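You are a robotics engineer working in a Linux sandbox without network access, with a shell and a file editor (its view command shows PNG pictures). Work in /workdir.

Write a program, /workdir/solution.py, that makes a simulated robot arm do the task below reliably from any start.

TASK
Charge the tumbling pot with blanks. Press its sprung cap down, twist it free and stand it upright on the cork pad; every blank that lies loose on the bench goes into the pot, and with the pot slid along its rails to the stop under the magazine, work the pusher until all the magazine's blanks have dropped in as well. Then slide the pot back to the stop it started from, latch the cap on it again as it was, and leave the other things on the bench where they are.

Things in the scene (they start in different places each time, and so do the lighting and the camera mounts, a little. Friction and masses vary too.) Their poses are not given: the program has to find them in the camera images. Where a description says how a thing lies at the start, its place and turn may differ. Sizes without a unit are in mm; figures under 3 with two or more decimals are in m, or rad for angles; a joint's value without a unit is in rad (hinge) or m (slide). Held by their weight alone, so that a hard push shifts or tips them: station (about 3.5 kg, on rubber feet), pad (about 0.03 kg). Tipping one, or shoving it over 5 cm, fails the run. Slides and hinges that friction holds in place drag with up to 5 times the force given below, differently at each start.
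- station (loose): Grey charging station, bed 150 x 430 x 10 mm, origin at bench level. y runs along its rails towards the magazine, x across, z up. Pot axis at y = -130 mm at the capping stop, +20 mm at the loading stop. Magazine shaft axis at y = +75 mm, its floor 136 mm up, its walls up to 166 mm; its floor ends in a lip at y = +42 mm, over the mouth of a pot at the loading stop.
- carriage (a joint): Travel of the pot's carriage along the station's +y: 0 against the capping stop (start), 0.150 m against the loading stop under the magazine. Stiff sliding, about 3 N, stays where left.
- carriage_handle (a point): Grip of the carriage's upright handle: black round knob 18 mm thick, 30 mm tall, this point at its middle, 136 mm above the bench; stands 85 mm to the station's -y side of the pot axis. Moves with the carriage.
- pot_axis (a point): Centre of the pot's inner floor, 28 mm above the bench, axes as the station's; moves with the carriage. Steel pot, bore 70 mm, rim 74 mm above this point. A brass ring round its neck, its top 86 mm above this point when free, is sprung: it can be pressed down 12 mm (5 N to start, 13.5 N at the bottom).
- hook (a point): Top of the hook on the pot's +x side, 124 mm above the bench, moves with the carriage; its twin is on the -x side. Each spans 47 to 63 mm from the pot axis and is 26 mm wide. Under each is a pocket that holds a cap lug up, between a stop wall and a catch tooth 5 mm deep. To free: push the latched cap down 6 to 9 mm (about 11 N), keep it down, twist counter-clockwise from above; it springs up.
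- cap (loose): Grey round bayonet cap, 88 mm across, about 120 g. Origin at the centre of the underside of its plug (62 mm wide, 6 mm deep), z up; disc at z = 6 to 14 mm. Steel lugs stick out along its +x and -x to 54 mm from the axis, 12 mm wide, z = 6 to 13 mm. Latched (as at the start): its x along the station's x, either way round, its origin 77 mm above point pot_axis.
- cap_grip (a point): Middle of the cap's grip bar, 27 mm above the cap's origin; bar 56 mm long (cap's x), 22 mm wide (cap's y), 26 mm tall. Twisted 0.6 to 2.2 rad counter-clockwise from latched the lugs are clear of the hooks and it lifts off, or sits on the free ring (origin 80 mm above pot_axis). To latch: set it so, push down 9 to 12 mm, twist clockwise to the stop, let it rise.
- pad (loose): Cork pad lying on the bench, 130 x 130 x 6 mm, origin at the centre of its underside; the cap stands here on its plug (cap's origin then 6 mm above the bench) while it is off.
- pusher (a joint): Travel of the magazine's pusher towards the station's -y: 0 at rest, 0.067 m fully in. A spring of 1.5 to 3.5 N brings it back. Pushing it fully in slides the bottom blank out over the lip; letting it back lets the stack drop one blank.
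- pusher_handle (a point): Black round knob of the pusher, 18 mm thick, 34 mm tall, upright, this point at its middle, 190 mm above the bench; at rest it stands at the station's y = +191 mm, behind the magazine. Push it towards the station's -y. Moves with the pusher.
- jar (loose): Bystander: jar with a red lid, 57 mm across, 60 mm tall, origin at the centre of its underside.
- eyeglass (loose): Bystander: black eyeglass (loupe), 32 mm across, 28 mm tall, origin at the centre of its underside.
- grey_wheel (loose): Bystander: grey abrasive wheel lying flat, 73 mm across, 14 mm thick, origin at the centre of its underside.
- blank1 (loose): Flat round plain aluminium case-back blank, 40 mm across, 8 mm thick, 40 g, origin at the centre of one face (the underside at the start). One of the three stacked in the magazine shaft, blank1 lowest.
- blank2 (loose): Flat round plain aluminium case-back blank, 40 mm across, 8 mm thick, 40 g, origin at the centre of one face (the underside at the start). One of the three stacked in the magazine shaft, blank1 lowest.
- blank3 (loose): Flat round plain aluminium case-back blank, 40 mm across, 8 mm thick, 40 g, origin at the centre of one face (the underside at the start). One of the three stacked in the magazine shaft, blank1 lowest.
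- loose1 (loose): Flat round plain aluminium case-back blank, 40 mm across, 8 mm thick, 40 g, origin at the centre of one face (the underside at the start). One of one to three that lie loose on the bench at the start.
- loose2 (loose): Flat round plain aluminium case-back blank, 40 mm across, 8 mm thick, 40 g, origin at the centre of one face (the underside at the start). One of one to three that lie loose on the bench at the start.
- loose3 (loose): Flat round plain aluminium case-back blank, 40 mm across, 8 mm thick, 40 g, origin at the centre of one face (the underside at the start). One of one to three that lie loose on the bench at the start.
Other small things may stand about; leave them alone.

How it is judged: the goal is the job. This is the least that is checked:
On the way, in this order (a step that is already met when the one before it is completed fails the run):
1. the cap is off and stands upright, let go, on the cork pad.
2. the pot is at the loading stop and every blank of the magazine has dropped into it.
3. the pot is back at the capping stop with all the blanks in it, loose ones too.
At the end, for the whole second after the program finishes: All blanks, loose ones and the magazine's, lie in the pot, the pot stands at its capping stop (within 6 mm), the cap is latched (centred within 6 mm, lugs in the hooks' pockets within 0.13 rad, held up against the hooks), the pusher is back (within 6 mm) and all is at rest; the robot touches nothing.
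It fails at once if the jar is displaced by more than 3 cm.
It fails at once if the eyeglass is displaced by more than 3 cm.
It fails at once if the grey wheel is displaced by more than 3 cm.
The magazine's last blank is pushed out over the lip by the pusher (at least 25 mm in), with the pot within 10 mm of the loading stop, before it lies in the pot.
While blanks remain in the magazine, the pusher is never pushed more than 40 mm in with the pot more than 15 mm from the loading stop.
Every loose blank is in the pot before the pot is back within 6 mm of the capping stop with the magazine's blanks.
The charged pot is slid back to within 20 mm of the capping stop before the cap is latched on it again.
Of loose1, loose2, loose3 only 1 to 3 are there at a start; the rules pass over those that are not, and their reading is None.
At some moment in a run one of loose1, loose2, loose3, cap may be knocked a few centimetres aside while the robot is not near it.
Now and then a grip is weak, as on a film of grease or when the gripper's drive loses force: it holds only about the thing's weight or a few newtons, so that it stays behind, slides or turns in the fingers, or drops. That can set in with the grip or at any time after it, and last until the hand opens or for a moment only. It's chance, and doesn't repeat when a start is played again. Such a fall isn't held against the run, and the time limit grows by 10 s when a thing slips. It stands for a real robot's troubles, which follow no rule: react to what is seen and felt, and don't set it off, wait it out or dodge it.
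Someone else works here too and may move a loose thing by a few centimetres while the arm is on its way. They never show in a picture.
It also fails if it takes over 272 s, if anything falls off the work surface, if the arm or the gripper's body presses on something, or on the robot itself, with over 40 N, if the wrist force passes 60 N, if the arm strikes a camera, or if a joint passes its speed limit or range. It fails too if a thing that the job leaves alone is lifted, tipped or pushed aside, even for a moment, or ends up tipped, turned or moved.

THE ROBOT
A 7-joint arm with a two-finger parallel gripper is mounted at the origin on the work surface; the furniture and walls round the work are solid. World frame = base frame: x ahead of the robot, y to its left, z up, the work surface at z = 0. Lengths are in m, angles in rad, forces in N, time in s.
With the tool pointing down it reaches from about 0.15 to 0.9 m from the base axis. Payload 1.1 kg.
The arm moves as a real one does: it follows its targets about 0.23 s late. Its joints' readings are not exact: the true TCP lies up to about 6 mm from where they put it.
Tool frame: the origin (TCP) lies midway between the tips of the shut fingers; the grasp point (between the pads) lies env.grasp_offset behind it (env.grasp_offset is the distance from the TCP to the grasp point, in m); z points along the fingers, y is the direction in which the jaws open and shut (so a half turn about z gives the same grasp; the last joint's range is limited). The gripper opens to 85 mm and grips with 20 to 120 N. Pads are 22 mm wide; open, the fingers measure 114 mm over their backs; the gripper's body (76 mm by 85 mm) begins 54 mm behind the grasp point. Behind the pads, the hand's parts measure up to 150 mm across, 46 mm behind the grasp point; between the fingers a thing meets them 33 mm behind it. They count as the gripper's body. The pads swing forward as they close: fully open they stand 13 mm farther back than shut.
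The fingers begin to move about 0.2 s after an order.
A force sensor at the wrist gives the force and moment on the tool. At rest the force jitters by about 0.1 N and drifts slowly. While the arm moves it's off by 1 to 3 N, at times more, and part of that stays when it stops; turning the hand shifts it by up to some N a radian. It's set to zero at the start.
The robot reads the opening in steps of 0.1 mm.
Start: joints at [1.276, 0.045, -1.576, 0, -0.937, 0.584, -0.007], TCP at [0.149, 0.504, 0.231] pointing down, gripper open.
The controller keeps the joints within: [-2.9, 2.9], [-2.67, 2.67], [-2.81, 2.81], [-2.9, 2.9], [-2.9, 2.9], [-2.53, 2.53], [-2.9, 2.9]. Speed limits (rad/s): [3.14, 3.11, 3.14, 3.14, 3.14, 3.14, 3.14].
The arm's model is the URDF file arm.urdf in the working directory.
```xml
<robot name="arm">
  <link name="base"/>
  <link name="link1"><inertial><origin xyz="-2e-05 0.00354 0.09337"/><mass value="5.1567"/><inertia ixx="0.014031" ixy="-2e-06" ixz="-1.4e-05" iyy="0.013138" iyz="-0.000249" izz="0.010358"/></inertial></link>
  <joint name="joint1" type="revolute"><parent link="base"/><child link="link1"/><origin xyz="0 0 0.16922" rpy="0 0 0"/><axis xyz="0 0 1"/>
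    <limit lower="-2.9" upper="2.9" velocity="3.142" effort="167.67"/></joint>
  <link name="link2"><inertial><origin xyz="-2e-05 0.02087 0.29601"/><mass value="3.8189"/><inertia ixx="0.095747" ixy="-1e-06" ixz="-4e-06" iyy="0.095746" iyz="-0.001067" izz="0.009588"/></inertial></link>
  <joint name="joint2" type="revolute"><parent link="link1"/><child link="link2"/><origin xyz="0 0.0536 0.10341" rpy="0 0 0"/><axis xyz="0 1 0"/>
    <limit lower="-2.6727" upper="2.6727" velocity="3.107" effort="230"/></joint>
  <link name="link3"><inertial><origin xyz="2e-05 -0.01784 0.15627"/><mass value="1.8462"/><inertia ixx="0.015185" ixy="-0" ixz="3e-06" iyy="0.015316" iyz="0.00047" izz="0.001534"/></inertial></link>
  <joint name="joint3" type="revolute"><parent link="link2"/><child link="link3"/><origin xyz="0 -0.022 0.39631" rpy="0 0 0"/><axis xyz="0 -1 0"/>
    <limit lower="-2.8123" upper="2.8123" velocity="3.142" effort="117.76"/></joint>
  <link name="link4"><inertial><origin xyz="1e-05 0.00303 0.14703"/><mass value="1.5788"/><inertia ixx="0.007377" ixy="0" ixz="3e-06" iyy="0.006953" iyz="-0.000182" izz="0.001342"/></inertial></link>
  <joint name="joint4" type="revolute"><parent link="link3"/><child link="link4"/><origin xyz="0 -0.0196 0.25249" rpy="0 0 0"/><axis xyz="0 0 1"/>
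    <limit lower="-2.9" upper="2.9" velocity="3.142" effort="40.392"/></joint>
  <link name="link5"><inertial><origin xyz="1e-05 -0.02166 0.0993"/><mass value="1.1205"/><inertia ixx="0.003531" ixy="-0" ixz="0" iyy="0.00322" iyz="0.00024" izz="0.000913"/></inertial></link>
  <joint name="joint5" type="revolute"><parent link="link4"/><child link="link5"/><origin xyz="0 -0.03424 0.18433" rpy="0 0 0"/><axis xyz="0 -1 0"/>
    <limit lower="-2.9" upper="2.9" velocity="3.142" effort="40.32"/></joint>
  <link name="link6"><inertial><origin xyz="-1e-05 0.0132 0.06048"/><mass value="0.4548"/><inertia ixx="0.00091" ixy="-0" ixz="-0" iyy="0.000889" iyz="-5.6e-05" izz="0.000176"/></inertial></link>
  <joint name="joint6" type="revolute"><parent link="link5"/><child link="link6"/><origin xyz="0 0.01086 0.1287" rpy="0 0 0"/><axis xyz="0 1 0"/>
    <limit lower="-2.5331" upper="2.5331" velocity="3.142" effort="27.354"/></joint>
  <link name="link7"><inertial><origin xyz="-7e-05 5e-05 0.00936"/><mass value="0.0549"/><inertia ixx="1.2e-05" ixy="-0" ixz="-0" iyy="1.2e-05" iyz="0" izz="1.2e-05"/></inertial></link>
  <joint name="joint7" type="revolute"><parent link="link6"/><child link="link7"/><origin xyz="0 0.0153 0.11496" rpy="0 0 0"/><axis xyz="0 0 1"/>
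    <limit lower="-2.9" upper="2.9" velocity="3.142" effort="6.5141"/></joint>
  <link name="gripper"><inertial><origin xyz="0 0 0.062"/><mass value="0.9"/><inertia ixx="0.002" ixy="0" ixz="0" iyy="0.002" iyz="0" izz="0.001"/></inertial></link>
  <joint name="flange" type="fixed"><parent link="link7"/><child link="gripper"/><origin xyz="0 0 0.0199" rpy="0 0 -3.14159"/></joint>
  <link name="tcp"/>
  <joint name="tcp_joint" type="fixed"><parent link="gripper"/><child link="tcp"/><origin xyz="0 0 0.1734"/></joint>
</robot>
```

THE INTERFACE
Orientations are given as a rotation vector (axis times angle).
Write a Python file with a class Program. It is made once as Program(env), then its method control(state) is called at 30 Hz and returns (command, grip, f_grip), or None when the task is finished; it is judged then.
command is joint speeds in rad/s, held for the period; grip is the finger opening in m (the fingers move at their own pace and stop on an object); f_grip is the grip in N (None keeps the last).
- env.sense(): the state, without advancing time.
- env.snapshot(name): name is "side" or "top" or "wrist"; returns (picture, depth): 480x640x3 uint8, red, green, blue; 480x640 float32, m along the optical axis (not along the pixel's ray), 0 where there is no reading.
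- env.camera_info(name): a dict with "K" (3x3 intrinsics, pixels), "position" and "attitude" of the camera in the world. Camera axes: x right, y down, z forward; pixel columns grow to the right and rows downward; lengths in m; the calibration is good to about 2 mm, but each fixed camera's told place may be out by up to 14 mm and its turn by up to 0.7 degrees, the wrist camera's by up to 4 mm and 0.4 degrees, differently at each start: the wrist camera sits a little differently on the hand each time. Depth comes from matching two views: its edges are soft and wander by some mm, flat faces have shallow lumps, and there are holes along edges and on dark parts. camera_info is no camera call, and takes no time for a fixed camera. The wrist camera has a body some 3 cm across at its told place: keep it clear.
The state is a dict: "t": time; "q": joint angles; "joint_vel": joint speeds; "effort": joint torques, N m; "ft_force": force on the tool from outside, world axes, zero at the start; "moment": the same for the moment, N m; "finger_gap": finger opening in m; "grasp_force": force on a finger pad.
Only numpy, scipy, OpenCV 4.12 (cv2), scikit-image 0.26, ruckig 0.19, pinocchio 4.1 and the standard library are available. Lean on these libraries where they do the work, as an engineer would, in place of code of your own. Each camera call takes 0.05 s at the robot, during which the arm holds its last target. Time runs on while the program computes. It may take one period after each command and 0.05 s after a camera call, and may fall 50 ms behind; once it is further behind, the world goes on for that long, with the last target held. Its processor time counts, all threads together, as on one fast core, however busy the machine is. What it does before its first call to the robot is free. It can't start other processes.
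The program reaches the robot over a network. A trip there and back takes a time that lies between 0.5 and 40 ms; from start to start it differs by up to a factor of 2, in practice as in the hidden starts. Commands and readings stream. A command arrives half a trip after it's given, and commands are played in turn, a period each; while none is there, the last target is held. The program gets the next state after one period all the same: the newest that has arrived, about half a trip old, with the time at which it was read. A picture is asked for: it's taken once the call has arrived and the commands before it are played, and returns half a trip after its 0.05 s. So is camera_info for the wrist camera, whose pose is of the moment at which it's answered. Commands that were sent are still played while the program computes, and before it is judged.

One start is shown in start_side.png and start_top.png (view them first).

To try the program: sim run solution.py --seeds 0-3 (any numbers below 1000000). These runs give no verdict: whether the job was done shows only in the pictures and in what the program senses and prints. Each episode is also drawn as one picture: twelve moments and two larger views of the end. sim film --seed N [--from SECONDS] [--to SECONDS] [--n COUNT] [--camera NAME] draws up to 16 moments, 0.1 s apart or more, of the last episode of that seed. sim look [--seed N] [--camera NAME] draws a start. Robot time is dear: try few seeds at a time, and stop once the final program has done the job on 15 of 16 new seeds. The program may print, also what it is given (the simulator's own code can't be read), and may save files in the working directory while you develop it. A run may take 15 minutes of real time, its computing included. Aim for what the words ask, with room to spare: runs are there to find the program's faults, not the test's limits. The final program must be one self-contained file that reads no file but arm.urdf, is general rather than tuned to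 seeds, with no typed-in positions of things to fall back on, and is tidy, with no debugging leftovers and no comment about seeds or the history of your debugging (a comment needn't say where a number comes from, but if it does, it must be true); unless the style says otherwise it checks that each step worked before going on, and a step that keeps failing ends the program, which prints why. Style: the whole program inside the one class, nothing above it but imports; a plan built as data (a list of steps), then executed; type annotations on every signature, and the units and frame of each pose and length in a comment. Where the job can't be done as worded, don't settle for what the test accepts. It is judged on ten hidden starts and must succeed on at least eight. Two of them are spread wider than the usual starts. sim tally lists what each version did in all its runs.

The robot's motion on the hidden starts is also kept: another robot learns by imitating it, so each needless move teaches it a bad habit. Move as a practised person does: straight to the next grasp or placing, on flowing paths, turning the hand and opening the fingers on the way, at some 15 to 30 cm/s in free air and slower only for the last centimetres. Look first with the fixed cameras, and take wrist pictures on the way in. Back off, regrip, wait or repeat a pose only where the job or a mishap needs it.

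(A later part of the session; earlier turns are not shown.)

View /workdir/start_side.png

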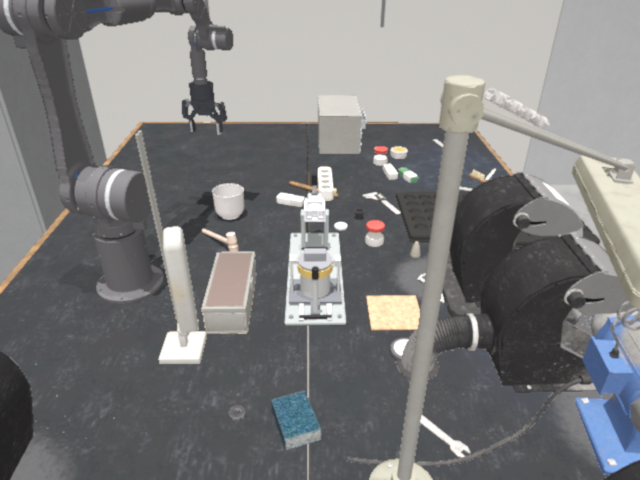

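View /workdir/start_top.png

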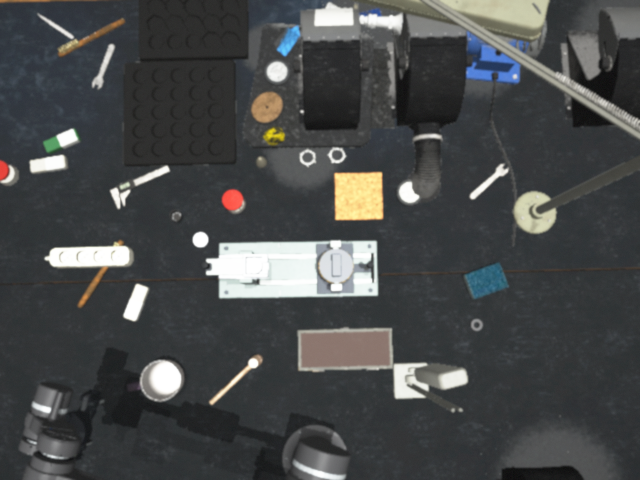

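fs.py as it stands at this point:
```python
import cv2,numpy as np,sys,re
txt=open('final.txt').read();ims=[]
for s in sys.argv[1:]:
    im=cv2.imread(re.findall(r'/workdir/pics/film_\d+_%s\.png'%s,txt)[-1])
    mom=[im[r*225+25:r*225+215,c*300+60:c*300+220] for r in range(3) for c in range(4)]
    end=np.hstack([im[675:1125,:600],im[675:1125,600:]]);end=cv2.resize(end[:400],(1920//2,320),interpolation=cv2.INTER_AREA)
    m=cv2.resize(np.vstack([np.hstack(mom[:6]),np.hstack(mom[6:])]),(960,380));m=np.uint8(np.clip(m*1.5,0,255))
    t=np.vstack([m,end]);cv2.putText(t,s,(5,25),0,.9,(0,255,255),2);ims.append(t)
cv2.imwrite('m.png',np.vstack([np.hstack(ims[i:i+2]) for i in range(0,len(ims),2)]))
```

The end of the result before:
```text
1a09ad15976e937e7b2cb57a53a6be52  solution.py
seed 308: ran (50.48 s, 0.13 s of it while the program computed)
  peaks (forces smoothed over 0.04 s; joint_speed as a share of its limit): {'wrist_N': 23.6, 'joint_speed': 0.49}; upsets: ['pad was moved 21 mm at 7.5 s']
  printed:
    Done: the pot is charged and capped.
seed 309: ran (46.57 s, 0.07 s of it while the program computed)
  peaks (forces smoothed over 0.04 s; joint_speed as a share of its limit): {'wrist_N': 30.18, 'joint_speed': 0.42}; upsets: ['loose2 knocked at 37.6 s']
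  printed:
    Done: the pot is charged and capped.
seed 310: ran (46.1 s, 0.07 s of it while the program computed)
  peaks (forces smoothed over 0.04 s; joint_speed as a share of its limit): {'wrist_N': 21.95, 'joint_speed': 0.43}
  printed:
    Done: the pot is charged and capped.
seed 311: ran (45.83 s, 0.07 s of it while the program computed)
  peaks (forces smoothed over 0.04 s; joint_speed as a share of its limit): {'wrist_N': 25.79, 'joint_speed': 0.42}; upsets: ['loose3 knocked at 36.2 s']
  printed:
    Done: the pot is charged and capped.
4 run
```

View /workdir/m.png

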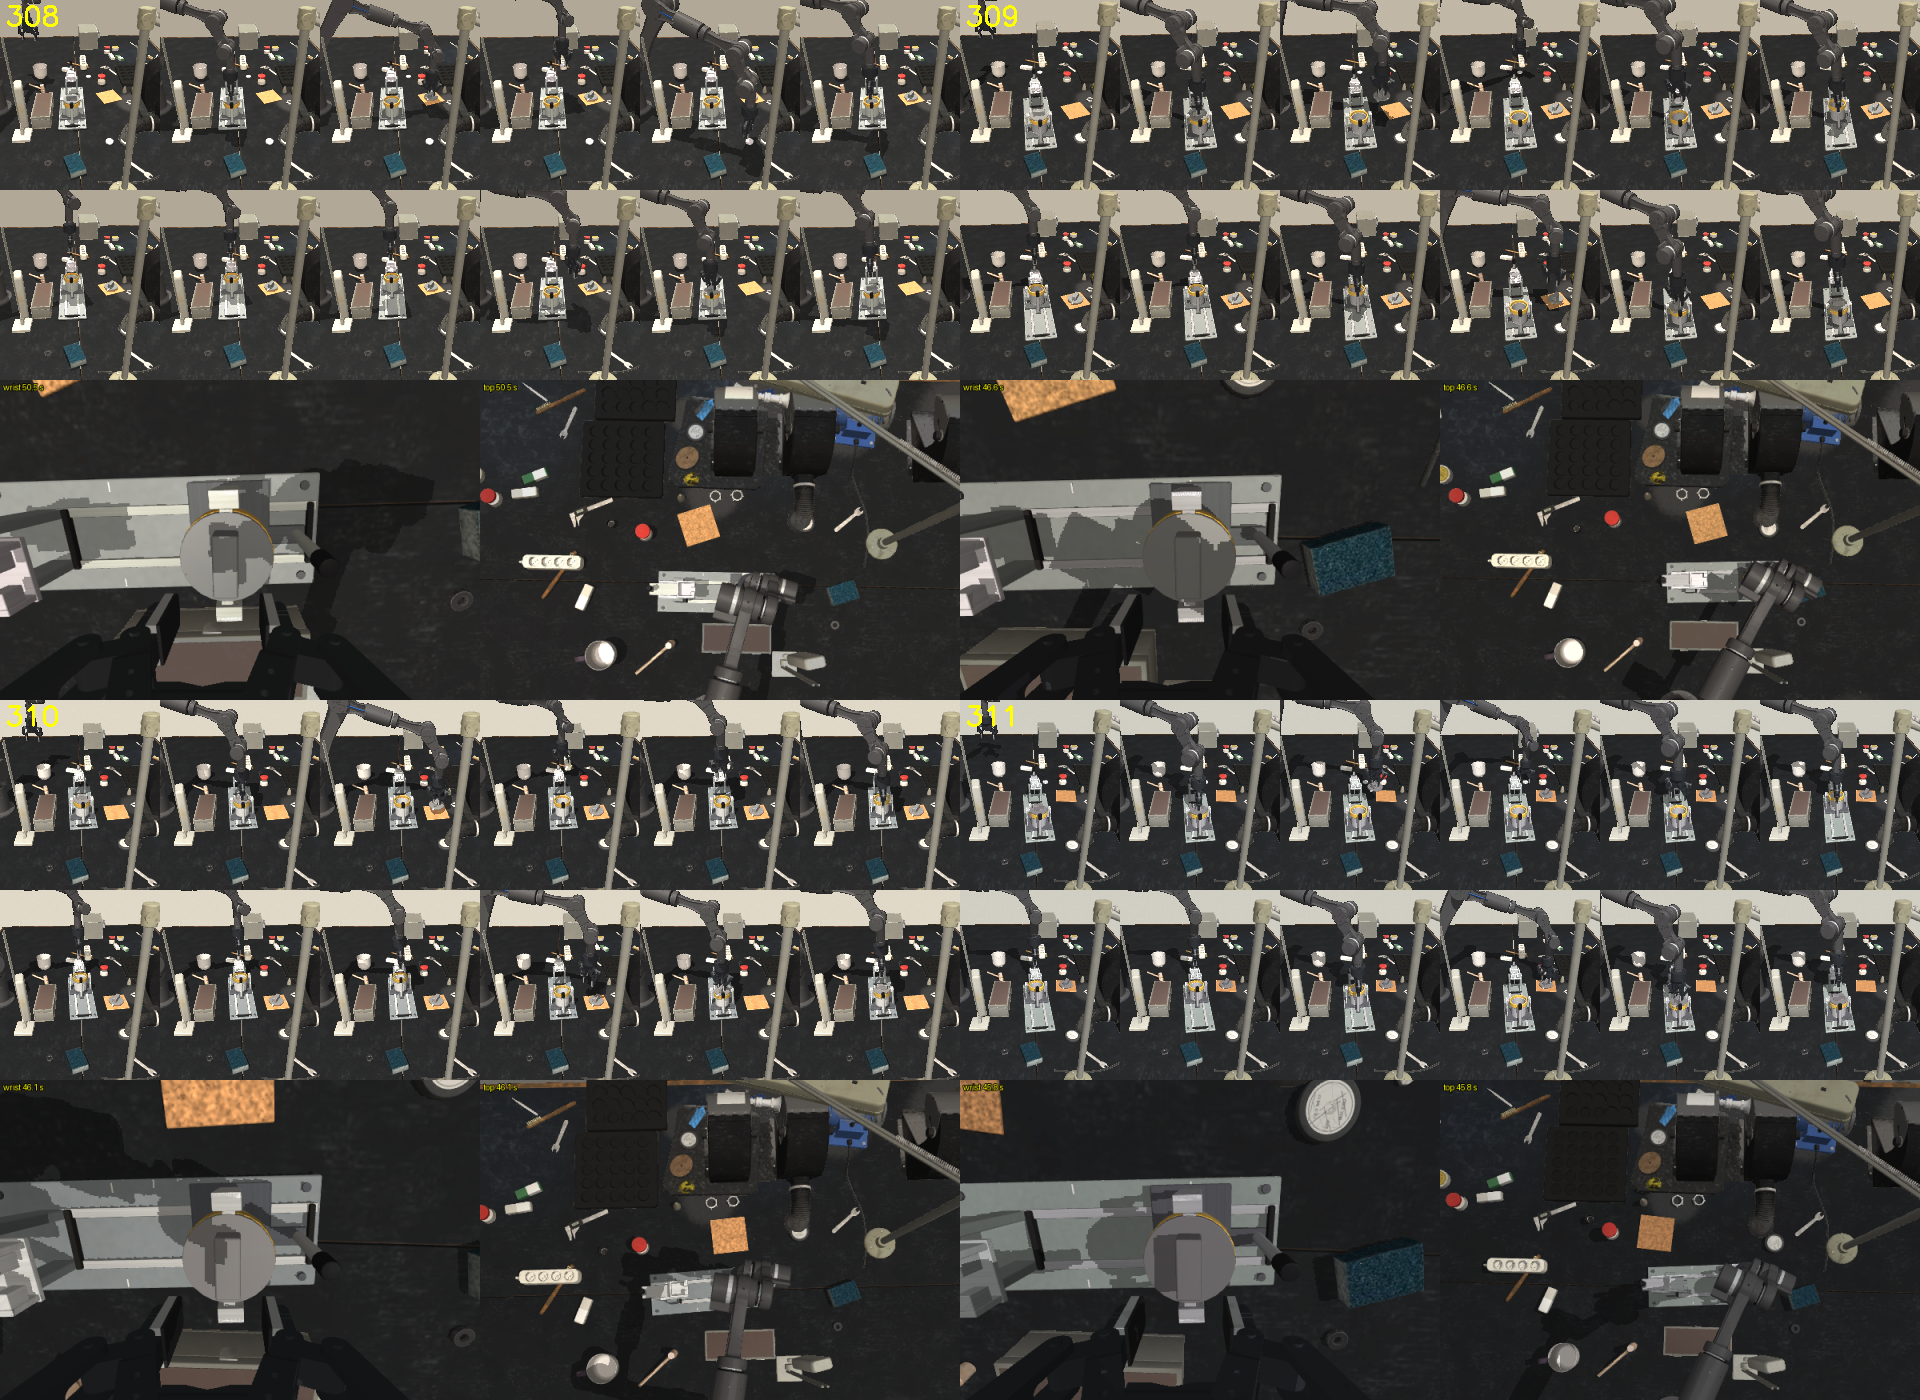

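```bash
cd /workdir && sim run solution.py --seeds 312-315 | tee -a final.txt | grep -v picture; python3 fs.py 312 313 314 315
```

View /workdir/m.png

```text
seed 312: ran (46.57 s, 0.08 s of it while the program computed)
  peaks (forces smoothed over 0.04 s; joint_speed as a share of its limit): {'wrist_N': 28.02, 'joint_speed': 0.43}; upsets: ['pad was moved 31 mm at 8.1 s', 'loose3 knocked at 23.4 s']
  printed:
    Done: the pot is charged and capped.
seed 313: ran (52.57 s, 0.09 s of it while the program computed)
  peaks (forces smoothed over 0.04 s; joint_speed as a share of its limit): {'wrist_N': 21.93, 'joint_speed': 0.45}; upsets: ['pad was moved 16 mm at 3.5 s']
  printed:
    Done: the pot is charged and capped.
seed 314: ran (48.88 s, 0.17 s of it while the program computed)
  peaks (forces smoothed over 0.04 s; joint_speed as a share of its limit): {'wrist_N': 26.37, 'joint_speed': 0.46}; upsets: ['pad was moved 18 mm at 7.1 s', 'loose3 knocked at 35.2 s']
  printed:
    Done: the pot is charged and capped.
seed 315: ran (58.72 s, 0.09 s of it while the program computed)
  peaks (forces smoothed over 0.04 s; joint_speed as a share of its limit): {'wrist_N': 29.86, 'joint_speed': 0.49}
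  printed:
    At 12.7 s, trying to put the loose blanks into the pot: the blank has slipped from the fingers.
    Done: the pot is charged and capped.
4 run
```

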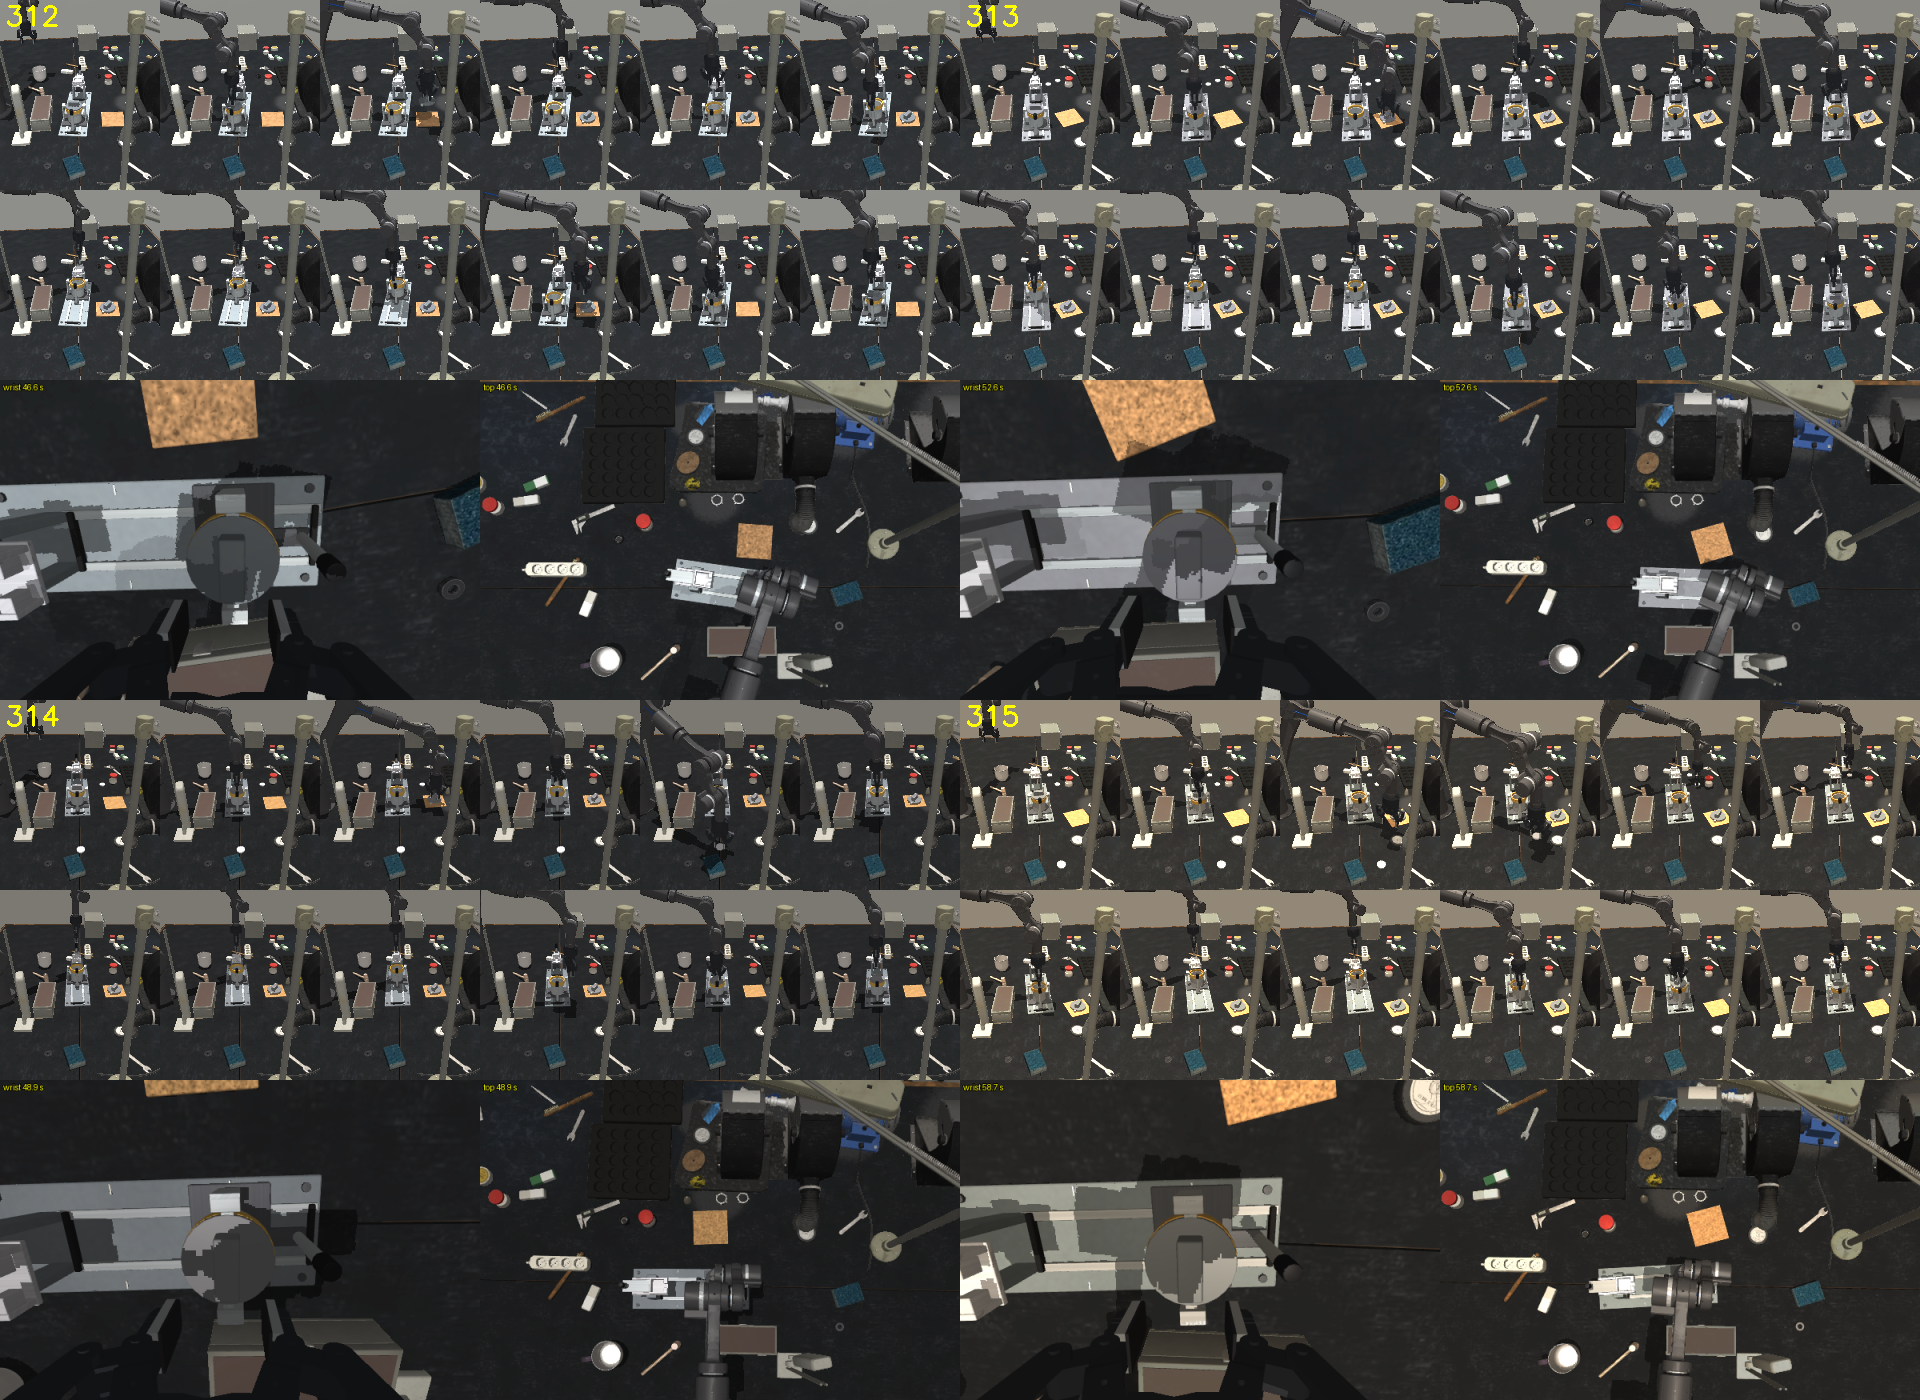

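```bash
cd /workdir && sim run solution.py --seeds 316-319 | tee -a final.txt | grep -v picture; python3 fs.py 316 317 318 319
```

View /workdir/m.png

```text
seed 316: ran (50.43 s, 0.08 s of it while the program computed)
  peaks (forces smoothed over 0.04 s; joint_speed as a share of its limit): {'wrist_N': 21.65, 'joint_speed': 0.42}; upsets: ['pad was moved 19 mm at 7.6 s', 'loose1 knocked at 17.0 s']
  printed:
    Done: the pot is charged and capped.
seed 317: ran (44.64 s)
  peaks (forces smoothed over 0.04 s; joint_speed as a share of its limit): {'wrist_N': 22.97, 'joint_speed': 0.56}; upsets: ['pad was moved 32 mm at 3.8 s']
  printed:
    Done: the pot is charged and capped.
seed 318: ran (57.43 s, 0.12 s of it while the program computed)
  peaks (forces smoothed over 0.04 s; joint_speed as a share of its limit): {'wrist_N': 32.62, 'joint_speed': 0.45}; upsets: ['loose3 knocked at 35.9 s']
  printed:
    At 22.1 s, trying to put the loose blanks into the pot: the blank has slipped from the fingers.
    Done: the pot is charged and capped.
seed 319: ran (43.33 s, 0.07 s of it while the program computed)
  peaks (forces smoothed over 0.04 s; joint_speed as a share of its limit): {'wrist_N': 23.7, 'joint_speed': 0.6}; upsets: ['pad was moved 15 mm at 7.5 s', 'loose2 knocked at 22.8 s']
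  printed:
    Done: the pot is charged and capped.
4 run
```

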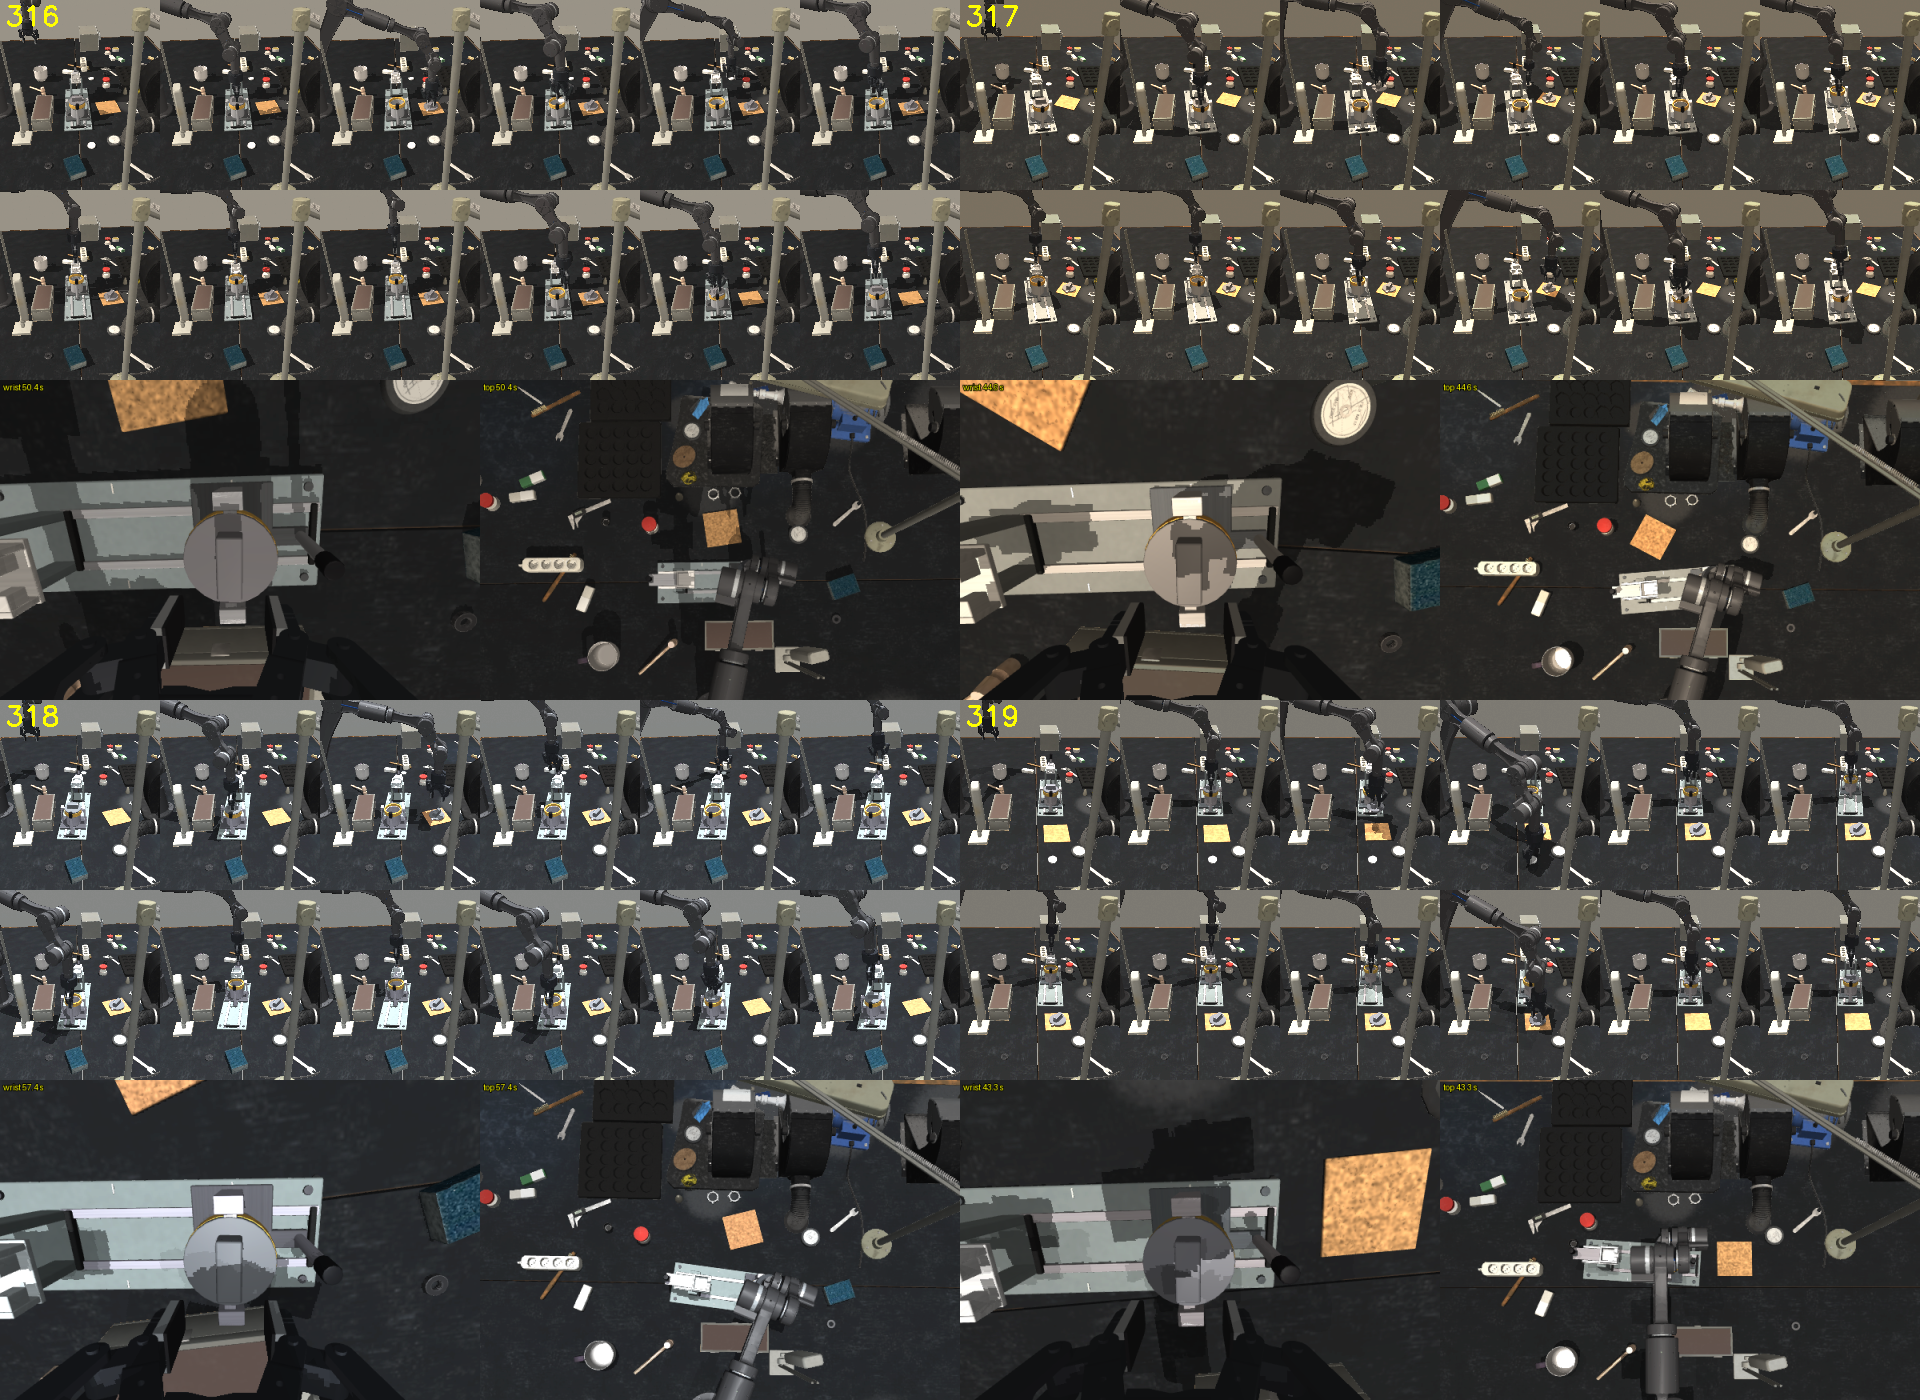

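```bash
cd /workdir && sim run solution.py --seeds 320-323 | tee -a final.txt | grep -v picture; python3 fs.py 320 321 322 323; md5sum solution.py; sim tally | tail -50
```

View /workdir/m.png

```text
seed 320: ran (59.93 s, 0.22 s of it while the program computed)
  peaks (forces smoothed over 0.04 s; joint_speed as a share of its limit): {'wrist_N': 27.79, 'joint_speed': 0.45}; upsets: ['cap knocked at 46.9 s']
  printed:
    Done: the pot is charged and capped.
seed 321: ran (57.67 s, 0.06 s of it while the program computed)
  peaks (forces smoothed over 0.04 s; joint_speed as a share of its limit): {'wrist_N': 25.45, 'joint_speed': 0.57}; upsets: ['loose1 knocked at 34.5 s']
  printed:
    Done: the pot is charged and capped.
seed 322: ran (51.56 s, 0.07 s of it while the program computed)
  peaks (forces smoothed over 0.04 s; joint_speed as a share of its limit): {'wrist_N': 29.36, 'joint_speed': 0.42}
  printed:
    At 38.9 s, trying to latch the cap on the pot: the cap has slipped from the fingers.
    At 41.9 s, trying to latch the cap on the pot: the cap has slipped from the fingers.
    Done: the pot is charged and capped.
seed 323: ran (58.95 s, 0.07 s of it while the program computed)
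  peaks (forces smoothed over 0.04 s; joint_speed as a share of its limit): {'wrist_N': 26.69, 'joint_speed': 0.44}; upsets: ['cap knocked at 40.6 s']
  printed:
    Done: the pot is charged and capped.
4 run
1a09ad15976e937e7b2cb57a53a6be52  solution.py
versions 1-9: 18 runs
version 10, dev.py: 4 runs, on seeds 19,22,24-25; peak wrist force 62 N, highest fall 181 mm, largest shift of a thing to be left alone 0 mm
version 11, dev.py: 4 runs, on seeds 100-101,109,121; peak wrist force 31 N, highest fall 66 mm, largest shift of a thing to be left alone 0 mm
version 12, dev.py: 2 runs, on seeds 100,121; peak wrist force 22 N, highest fall 74 mm, largest shift of a thing to be left alone 0 mm
version 13, dev.py: 2 runs, on seeds 3-4; peak wrist force 29 N, highest fall 0 mm, largest shift of a thing to be left alone 0 mm
version 14, dev.py: 4 runs, on seeds 3-4,121,126; peak wrist force 34 N, highest fall 74 mm, largest shift of a thing to be left alone 0 mm
version 15, dev.py: 4 runs, on seeds 19,22,24-25; peak wrist force 38 N, highest fall 147 mm, largest shift of a thing to be left alone 0 mm
version 16, dev.py: 3 runs, on seeds 25-27; peak wrist force 43 N, highest fall 174 mm, largest shift of a thing to be left alone 0 mm
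version 17, dev.py: 2 runs, on seeds 7,18; peak wrist force 27 N, highest fall 63 mm, largest shift of a thing to be left alone 0 mm
version 18, dev.py: 4 runs, on seeds 218-219,230,248; peak wrist force 28 N, highest fall 73 mm, largest shift of a thing to be left alone 0 mm
version 19, solution.py: 8 runs, on seeds 300-307; peak wrist force 38 N, highest fall 74 mm, largest shift of a thing to be left alone 0 mm
version 20, dev.py: 1 runs, on seeds 305; peak wrist force 23 N, highest fall 64 mm, largest shift of a thing to be left alone 0 mm
version 21, solution.py as it stands: 16 runs, on seeds 308-323; peak wrist force 33 N, highest fall 74 mm, largest shift of a thing to be left alone 0 mm
```

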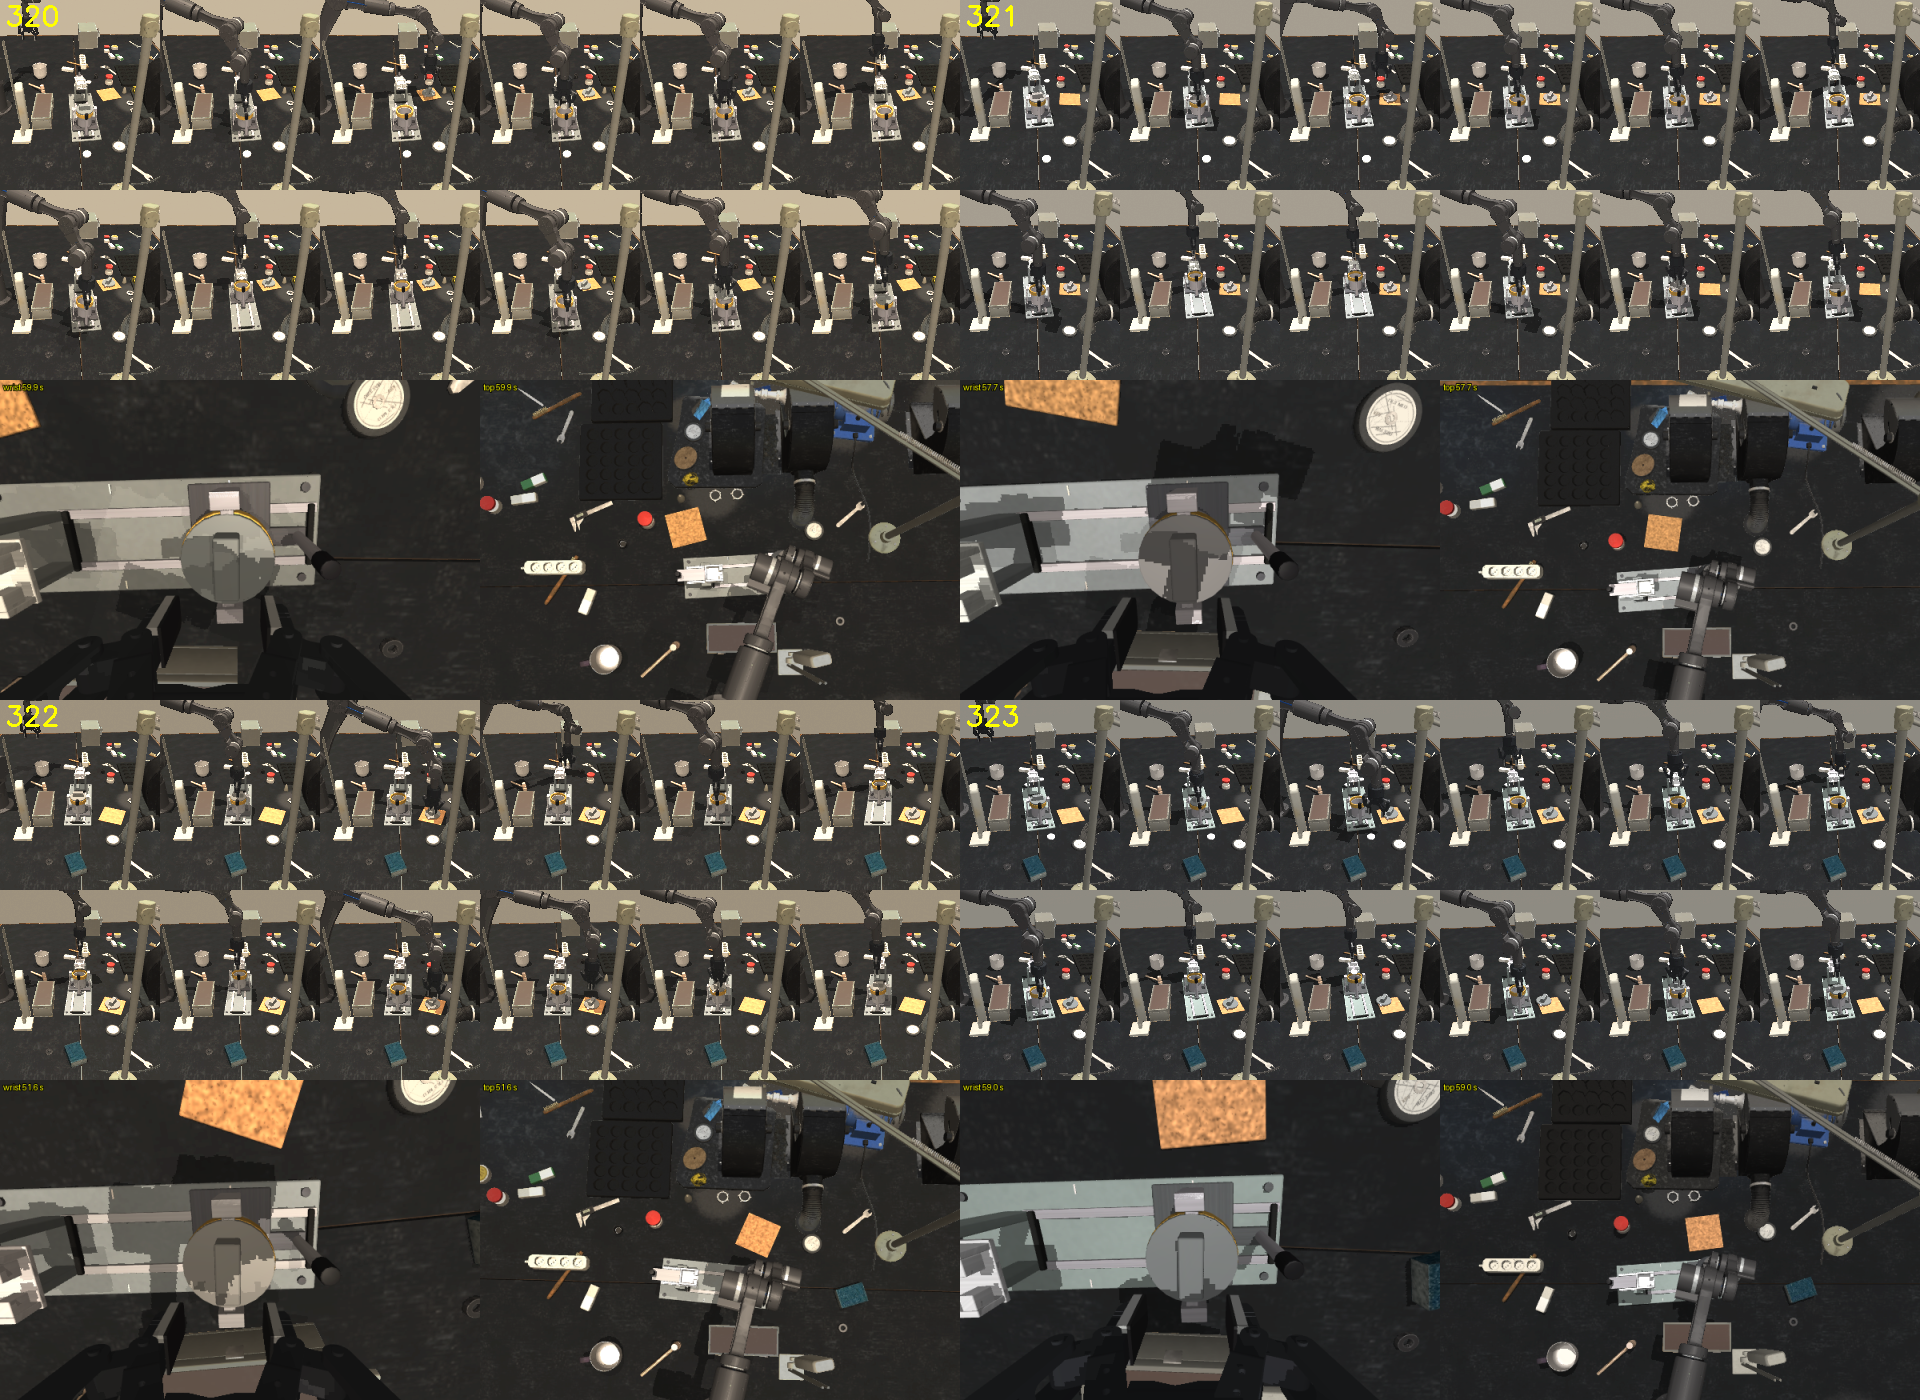

